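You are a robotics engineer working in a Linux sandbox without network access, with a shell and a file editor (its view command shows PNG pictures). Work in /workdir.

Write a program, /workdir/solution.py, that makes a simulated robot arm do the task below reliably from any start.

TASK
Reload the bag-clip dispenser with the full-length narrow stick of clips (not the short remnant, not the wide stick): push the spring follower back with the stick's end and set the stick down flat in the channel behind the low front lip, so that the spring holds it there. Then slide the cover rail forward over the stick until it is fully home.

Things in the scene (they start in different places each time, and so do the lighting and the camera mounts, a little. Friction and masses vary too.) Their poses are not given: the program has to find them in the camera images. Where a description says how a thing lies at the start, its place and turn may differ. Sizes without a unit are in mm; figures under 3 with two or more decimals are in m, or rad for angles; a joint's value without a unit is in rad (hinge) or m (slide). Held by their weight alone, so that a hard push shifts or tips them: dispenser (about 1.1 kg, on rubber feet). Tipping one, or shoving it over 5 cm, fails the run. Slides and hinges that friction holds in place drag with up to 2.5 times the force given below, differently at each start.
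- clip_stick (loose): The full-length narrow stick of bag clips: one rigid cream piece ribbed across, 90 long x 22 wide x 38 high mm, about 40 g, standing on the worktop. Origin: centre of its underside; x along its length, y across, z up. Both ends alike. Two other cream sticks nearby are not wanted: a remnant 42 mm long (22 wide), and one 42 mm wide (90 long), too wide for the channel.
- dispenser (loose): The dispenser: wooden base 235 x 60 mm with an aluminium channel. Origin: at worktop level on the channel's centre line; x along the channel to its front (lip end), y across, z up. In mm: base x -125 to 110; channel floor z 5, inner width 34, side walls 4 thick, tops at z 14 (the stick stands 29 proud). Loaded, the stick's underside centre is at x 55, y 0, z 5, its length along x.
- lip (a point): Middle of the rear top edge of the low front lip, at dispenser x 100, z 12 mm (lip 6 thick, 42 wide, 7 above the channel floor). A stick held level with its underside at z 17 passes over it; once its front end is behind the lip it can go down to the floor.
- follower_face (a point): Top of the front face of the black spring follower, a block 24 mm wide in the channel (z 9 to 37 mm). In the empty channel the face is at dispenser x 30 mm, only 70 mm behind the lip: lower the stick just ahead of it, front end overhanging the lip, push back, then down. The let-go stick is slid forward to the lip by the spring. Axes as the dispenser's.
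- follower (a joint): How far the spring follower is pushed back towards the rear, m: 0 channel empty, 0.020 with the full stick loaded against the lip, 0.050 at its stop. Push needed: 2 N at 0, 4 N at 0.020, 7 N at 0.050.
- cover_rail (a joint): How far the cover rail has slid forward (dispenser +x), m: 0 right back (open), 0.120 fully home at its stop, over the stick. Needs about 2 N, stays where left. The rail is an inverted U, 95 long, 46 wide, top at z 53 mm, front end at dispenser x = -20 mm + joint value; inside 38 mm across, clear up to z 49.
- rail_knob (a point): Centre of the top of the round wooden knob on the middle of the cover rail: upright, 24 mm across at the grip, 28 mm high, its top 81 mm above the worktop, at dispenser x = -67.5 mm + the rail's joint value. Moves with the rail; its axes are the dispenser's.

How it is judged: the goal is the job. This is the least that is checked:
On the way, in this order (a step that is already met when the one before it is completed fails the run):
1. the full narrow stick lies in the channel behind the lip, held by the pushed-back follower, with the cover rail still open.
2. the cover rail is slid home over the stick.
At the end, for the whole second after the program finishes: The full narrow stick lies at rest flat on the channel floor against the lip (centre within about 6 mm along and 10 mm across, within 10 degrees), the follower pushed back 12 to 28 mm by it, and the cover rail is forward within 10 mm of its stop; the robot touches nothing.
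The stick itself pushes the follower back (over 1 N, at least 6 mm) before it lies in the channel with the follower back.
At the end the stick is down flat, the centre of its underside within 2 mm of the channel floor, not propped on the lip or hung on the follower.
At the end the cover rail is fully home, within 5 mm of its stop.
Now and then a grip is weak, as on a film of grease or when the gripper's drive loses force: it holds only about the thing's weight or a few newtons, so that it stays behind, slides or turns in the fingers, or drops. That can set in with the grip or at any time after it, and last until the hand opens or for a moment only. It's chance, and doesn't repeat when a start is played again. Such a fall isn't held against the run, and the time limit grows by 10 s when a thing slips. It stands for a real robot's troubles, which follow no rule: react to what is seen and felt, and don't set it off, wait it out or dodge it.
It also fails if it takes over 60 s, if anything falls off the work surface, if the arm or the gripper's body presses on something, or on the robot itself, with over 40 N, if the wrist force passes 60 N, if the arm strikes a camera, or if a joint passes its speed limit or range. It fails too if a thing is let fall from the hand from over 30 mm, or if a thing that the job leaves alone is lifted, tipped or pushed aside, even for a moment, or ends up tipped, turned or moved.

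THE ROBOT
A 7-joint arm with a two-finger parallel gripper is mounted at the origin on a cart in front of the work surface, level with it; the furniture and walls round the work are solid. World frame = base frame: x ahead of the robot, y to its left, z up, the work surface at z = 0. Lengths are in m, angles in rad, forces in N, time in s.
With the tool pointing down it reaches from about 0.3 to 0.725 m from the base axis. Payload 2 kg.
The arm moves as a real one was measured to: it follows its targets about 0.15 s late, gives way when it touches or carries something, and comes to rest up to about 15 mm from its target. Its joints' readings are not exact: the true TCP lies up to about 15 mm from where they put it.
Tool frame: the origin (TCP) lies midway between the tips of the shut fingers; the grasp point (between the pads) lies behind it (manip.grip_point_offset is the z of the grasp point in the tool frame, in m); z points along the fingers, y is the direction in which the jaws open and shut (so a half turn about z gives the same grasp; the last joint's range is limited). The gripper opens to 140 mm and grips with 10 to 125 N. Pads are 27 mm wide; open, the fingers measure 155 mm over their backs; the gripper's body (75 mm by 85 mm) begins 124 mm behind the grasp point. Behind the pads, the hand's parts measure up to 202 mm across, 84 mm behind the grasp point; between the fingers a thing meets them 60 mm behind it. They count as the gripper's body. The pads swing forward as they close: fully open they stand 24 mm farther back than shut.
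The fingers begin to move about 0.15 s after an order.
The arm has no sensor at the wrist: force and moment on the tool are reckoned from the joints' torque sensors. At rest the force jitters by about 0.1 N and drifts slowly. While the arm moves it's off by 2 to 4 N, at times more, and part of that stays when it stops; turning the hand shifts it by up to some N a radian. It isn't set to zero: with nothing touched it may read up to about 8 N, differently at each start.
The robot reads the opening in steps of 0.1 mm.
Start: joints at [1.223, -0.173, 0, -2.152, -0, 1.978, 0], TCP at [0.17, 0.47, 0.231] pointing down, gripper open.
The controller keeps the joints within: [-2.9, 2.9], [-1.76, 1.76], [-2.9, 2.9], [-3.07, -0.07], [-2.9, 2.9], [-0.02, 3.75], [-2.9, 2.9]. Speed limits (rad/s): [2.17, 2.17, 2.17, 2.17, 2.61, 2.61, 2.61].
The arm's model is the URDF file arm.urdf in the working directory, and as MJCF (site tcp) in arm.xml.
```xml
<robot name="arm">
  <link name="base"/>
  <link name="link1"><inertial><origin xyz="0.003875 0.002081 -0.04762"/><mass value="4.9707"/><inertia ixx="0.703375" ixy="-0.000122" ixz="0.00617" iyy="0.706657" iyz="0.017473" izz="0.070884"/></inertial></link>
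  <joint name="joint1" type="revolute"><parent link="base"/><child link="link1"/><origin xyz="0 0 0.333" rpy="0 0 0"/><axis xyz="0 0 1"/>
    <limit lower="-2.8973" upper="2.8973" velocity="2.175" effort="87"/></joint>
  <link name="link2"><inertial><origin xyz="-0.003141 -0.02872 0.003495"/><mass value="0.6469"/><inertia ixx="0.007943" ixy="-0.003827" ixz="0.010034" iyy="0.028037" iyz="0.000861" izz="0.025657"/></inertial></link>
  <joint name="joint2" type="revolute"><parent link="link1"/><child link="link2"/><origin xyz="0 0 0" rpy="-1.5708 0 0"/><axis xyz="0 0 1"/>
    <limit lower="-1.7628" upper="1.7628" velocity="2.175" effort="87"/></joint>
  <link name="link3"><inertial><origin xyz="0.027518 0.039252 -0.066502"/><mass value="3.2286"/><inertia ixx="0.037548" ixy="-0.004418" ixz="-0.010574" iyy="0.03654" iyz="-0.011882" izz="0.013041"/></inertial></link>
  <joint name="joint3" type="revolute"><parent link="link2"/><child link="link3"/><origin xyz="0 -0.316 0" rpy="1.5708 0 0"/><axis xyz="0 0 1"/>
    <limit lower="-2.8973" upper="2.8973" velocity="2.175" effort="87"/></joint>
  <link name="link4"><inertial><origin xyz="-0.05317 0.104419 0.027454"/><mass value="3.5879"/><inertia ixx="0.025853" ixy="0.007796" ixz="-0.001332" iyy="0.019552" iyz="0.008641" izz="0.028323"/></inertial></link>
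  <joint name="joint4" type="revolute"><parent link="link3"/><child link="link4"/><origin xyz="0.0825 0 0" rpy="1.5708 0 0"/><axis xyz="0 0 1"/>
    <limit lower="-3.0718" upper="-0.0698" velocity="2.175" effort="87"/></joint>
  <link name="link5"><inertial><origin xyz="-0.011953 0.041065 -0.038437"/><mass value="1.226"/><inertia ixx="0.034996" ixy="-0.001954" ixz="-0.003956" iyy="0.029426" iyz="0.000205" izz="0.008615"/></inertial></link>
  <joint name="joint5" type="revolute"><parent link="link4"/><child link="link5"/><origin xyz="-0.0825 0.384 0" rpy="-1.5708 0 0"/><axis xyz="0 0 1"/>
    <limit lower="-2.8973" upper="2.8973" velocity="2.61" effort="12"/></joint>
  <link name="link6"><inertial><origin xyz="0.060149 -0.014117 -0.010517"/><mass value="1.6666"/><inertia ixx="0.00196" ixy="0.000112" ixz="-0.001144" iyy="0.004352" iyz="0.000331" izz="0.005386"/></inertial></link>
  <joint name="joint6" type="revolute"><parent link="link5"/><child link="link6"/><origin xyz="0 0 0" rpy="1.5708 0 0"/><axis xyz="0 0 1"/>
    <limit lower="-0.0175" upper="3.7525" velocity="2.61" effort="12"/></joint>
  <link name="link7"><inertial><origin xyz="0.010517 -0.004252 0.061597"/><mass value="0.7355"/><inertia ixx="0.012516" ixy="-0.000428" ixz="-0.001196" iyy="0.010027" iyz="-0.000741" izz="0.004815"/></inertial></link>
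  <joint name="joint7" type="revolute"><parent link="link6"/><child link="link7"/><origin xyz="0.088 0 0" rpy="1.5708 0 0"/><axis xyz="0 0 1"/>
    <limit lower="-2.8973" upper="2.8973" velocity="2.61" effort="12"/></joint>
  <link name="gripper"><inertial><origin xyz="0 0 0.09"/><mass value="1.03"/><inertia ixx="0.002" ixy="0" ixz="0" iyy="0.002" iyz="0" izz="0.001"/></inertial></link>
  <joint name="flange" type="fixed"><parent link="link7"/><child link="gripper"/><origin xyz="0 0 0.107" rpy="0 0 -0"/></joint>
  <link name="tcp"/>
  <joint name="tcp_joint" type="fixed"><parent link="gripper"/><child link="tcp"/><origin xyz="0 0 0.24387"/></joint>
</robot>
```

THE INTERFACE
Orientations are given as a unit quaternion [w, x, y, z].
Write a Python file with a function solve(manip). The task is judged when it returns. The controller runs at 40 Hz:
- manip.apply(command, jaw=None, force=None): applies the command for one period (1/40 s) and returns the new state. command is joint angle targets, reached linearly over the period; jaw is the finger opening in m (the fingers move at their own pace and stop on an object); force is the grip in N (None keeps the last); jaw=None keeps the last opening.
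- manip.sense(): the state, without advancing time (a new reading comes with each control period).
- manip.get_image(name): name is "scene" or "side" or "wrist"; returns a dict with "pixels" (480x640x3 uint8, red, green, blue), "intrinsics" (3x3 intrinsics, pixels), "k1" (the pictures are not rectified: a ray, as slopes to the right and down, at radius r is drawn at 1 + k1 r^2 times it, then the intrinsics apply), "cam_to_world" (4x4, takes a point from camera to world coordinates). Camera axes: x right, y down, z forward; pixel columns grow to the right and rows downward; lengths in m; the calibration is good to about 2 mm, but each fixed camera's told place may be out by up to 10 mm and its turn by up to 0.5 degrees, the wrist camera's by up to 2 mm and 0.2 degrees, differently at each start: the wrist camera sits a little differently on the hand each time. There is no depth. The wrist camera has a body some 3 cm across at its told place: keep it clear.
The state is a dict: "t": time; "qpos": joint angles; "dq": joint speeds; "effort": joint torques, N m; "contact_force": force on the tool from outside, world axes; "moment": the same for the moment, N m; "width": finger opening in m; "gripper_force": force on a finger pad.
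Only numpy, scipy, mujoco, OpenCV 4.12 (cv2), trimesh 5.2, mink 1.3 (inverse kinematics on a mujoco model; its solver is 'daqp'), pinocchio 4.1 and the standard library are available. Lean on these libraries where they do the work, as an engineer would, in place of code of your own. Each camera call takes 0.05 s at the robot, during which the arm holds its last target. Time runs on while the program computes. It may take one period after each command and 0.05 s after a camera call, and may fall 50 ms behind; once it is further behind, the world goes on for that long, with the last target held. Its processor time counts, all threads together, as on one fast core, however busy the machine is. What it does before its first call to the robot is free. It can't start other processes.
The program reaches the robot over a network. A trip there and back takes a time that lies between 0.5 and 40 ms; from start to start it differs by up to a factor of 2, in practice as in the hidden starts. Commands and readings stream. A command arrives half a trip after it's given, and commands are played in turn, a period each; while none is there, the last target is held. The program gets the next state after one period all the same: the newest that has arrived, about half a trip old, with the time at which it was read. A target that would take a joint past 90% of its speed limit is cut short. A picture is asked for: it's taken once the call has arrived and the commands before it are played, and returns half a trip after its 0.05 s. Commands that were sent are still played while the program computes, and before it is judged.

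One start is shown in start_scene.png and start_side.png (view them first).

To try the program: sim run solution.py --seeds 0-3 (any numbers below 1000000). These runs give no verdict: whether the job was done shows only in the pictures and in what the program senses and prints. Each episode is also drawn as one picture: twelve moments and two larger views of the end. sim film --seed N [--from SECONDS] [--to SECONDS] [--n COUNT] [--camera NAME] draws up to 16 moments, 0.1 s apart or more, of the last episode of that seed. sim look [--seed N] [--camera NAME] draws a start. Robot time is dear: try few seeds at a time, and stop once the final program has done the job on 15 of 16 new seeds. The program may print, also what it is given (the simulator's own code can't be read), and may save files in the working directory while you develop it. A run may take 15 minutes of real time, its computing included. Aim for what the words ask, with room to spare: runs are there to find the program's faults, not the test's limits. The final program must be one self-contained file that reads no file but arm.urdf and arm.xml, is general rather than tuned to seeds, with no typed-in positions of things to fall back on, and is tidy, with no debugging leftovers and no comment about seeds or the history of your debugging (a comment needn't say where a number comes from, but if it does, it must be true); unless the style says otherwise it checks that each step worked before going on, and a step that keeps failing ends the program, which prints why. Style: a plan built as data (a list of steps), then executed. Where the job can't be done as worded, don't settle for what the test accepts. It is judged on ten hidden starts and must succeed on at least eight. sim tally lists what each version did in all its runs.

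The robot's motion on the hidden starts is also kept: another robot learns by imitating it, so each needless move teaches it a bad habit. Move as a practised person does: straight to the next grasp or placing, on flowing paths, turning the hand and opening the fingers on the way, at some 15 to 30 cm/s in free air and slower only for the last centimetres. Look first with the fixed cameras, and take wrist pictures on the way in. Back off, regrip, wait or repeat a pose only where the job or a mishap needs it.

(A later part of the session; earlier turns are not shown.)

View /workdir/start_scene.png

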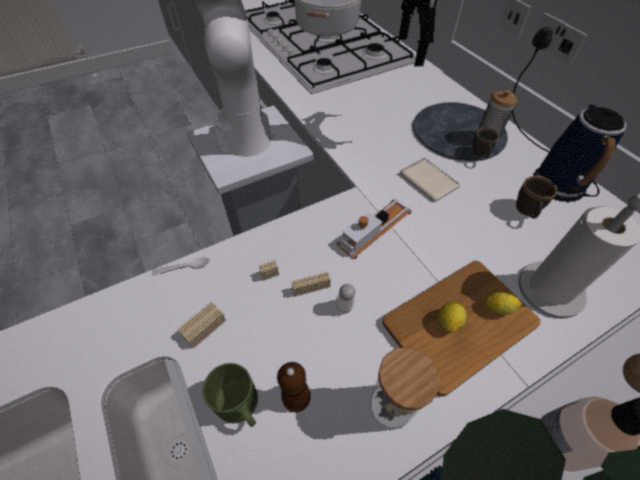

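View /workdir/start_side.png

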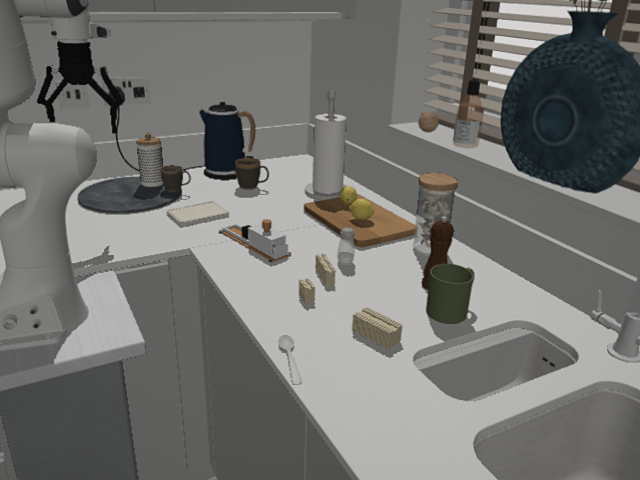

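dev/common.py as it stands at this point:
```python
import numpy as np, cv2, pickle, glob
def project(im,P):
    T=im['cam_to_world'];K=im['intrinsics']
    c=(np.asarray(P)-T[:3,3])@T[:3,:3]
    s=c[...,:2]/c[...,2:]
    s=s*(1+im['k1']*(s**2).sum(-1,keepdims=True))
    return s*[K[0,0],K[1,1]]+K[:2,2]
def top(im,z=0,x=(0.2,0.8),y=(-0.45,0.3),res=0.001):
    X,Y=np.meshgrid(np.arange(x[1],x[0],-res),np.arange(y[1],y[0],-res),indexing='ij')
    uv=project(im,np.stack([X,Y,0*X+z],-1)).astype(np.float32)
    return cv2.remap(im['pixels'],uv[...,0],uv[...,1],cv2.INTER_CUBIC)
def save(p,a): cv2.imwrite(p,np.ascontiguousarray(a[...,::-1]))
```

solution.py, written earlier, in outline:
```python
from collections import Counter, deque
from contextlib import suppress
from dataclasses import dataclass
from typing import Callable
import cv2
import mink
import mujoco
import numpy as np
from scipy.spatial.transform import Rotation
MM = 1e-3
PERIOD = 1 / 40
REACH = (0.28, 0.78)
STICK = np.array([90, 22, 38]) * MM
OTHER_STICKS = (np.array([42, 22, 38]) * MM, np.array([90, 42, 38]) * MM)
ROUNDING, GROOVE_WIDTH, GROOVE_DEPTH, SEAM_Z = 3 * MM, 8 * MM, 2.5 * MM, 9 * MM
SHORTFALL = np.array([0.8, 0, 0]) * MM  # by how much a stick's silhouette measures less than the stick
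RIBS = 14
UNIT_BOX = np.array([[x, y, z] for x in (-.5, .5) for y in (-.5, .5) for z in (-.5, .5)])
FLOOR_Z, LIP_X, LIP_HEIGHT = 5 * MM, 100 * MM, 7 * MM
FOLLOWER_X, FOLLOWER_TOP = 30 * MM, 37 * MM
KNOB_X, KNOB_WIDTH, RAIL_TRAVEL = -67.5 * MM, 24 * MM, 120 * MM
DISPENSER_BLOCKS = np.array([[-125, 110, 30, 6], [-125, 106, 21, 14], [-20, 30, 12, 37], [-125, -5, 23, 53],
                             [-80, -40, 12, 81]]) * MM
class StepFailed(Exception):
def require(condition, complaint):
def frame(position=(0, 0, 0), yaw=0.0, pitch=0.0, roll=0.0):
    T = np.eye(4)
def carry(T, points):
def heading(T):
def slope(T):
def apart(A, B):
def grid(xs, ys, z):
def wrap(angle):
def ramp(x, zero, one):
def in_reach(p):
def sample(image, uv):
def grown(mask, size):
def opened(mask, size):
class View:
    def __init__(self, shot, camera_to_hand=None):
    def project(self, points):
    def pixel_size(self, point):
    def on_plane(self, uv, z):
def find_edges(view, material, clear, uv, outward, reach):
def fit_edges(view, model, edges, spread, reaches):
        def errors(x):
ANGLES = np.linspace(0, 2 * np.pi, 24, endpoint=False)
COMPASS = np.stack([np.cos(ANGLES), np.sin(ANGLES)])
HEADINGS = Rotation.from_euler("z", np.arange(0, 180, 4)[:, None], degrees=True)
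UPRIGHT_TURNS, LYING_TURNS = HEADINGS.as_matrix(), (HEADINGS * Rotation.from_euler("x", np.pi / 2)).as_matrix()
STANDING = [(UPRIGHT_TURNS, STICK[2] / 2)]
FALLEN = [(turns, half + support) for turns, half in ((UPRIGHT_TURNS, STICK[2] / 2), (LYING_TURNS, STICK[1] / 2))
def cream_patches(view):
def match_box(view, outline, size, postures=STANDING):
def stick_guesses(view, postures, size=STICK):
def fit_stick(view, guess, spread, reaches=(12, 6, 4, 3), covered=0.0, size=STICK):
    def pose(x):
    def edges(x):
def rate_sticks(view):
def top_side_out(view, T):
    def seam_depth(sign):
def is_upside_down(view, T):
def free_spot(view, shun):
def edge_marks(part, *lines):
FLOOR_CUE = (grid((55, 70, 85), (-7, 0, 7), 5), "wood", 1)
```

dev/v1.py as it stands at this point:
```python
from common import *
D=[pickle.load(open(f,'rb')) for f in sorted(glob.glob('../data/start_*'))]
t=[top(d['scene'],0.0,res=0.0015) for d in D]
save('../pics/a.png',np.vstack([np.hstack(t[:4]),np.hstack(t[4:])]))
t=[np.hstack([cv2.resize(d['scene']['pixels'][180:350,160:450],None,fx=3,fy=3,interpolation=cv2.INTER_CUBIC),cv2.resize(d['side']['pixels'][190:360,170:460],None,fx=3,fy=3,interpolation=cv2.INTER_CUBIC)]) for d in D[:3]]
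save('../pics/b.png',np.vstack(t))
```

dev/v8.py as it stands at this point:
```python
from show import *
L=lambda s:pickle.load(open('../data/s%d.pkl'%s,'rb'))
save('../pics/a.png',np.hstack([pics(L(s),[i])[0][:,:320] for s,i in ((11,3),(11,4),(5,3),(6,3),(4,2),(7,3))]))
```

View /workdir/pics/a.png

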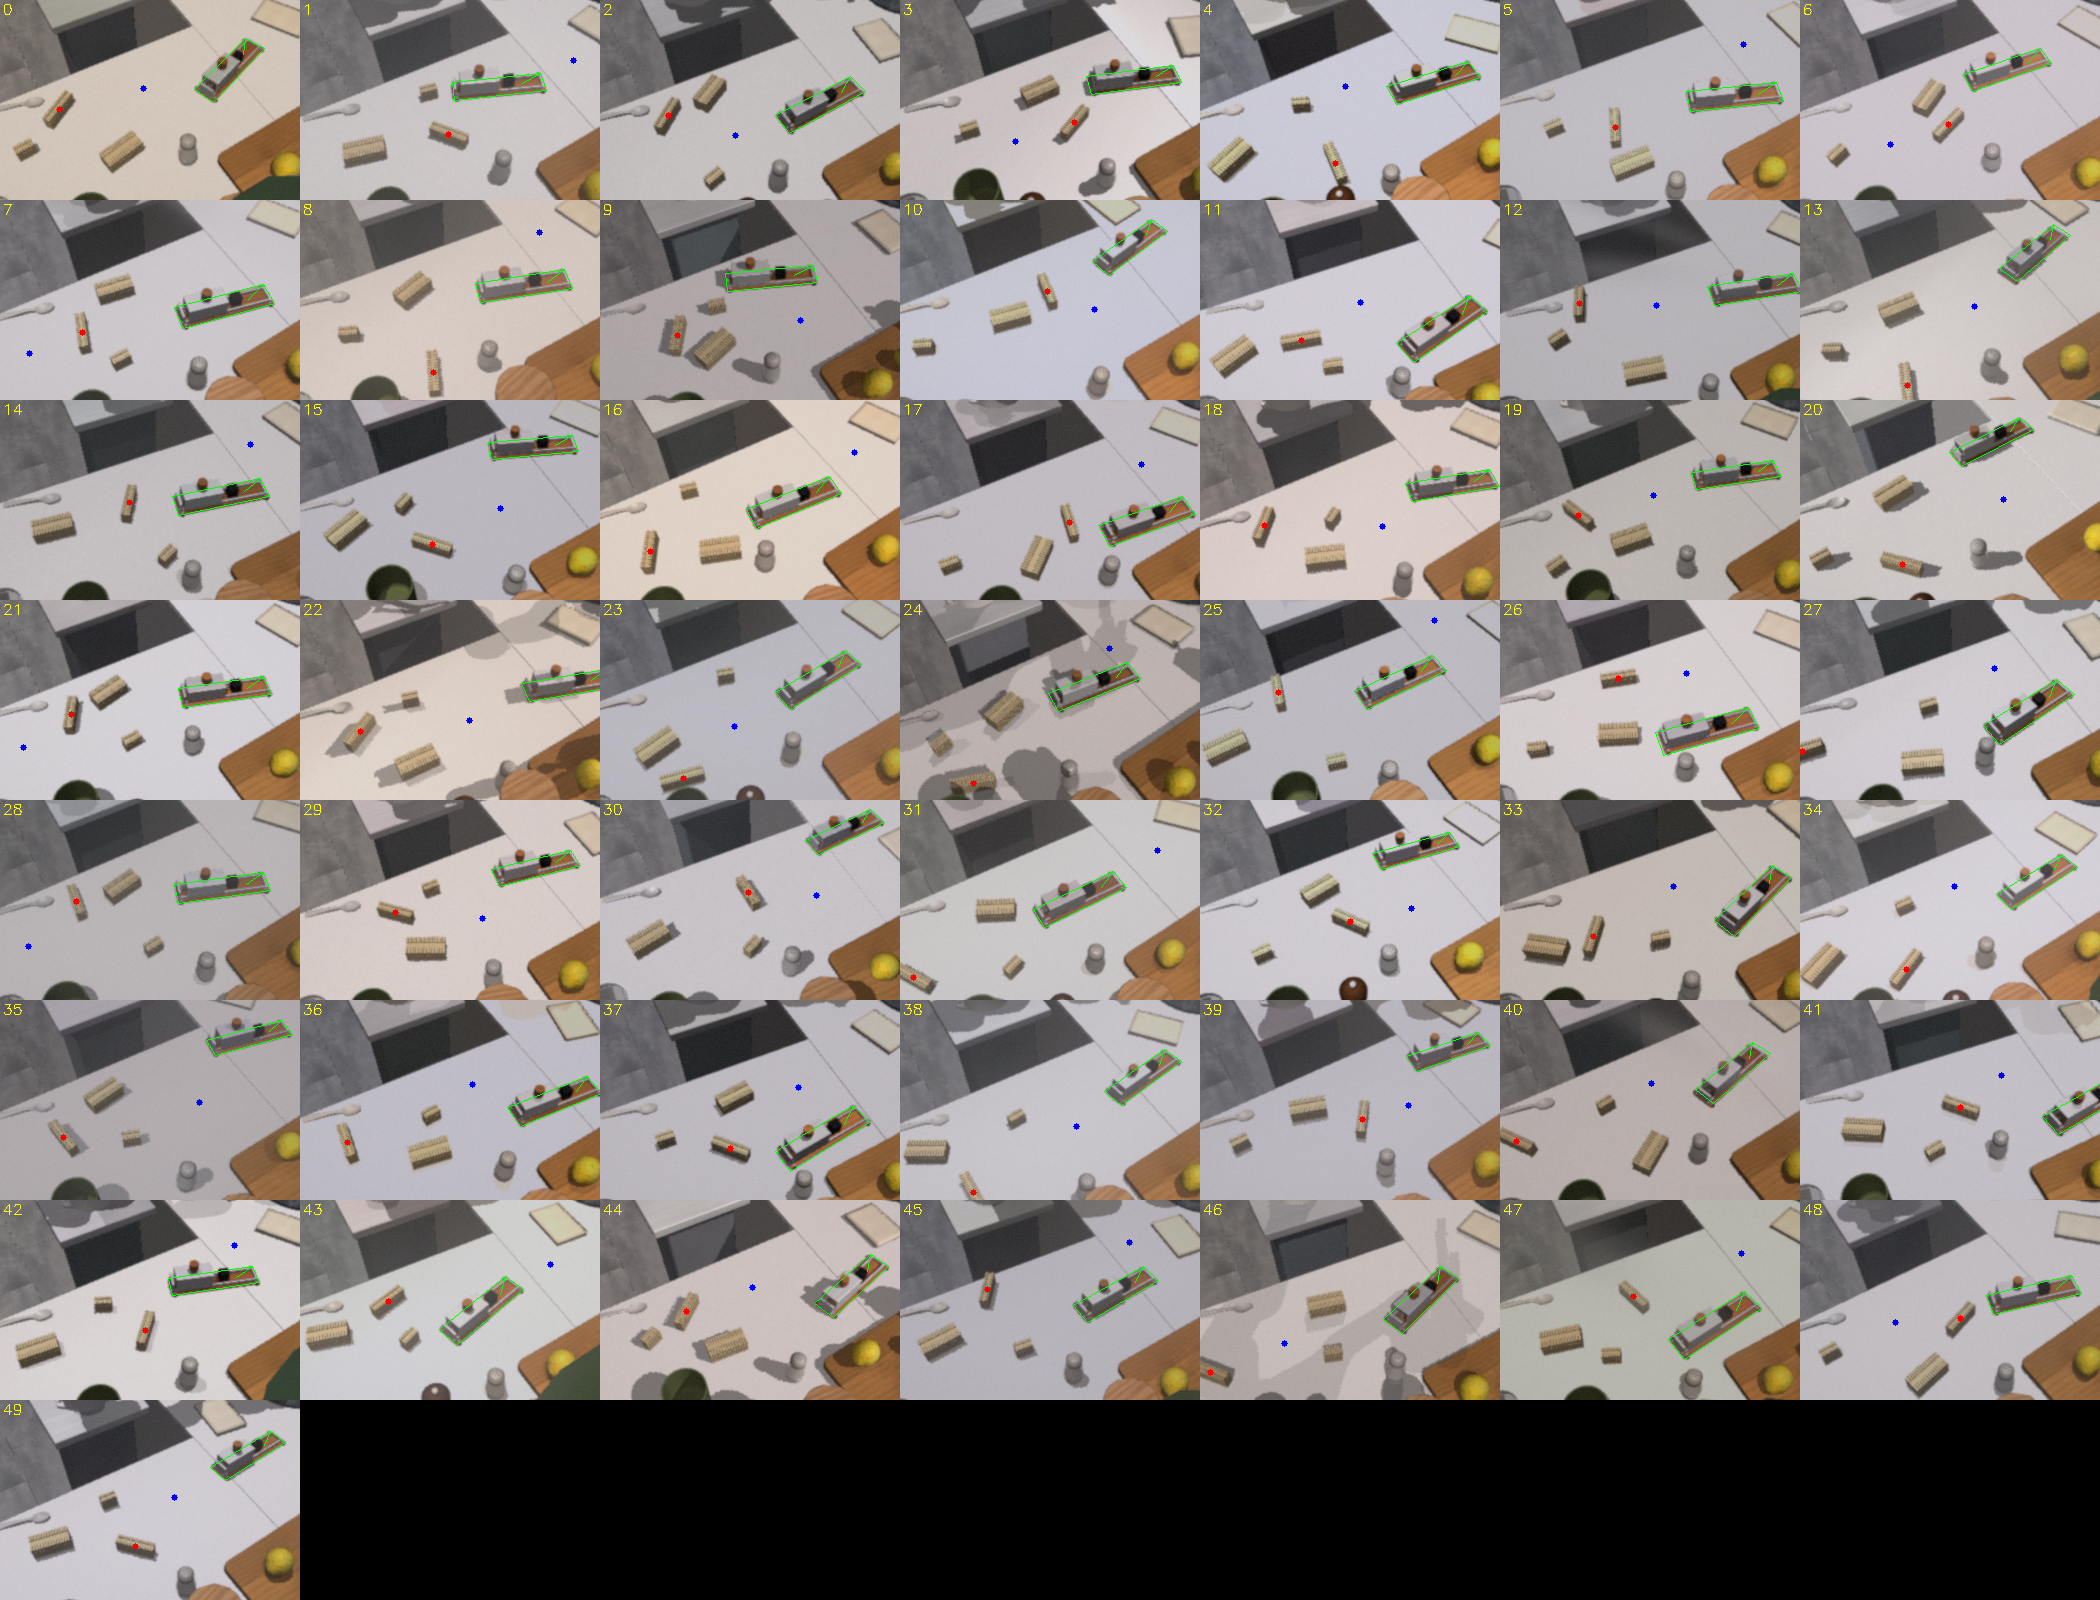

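```bash
cd /workdir/dev && cat > v17.py <<'E'
from common import *
import os,sys
sys.path.insert(0,'/workdir');os.chdir('/workdir');import solution as S
class M:
    def __init__(s,d): s.d=d
    def sense(s): return s.d['state']
    def get_image(s,n): return s.d[n]
F=sorted(glob.glob('data/start_*'));o=[]
for k in (4,8,13,20,23,24,34,38):
    d=pickle.load(open(F[k],'rb'));j=S.Job(M(d));S.survey(j);p=j.stick[:3,3];print(k,p.round(3),round(S.heading(j.stick),2))
    a=top(d['scene'],0,(p[0]-.2,p[0]+.2),(p[1]-.2,p[1]+.2))[:400,:400].copy()
    for hx,hy in((14,35),(38,75)):
        q=S.carry(j.stick,S.grid((-hx,hx),(-hy,hy),0))[[0,1,3,2]]-p;cv2.polylines(a,[np.int32(200-q[:,[1,0]]*1e3)],True,(255,0,0))
    v=S.View(d['side']);c=np.clip(v.project(p).astype(int),100,[540,380]);b=cv2.resize(d['side']['pixels'][c[1]-100:c[1]+100,c[0]-100:c[0]+100],(400,400))
    cv2.putText(a,str(k),(5,20),0,.7,(255,0,255),2);o.append(np.vstack([a,b]))
save('pics/a.png',np.vstack([np.hstack(o[:4]),np.hstack(o[4:])]))
E
python v17.py
```

View /workdir/pics/a.png

```text
4 [ 0.642 -0.14   0.019] 3.02
8 [ 0.669 -0.157  0.019] 2.78
13 [ 0.66  -0.215  0.019] 2.86
20 [ 0.618 -0.222  0.019] 0.72
23 [ 0.623 -0.256  0.019] 1.37
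24 [ 0.599 -0.267  0.019] 1.23
34 [ 0.618 -0.21   0.019] 2.09
38 [ 0.613 -0.282  0.019] 0.05
```

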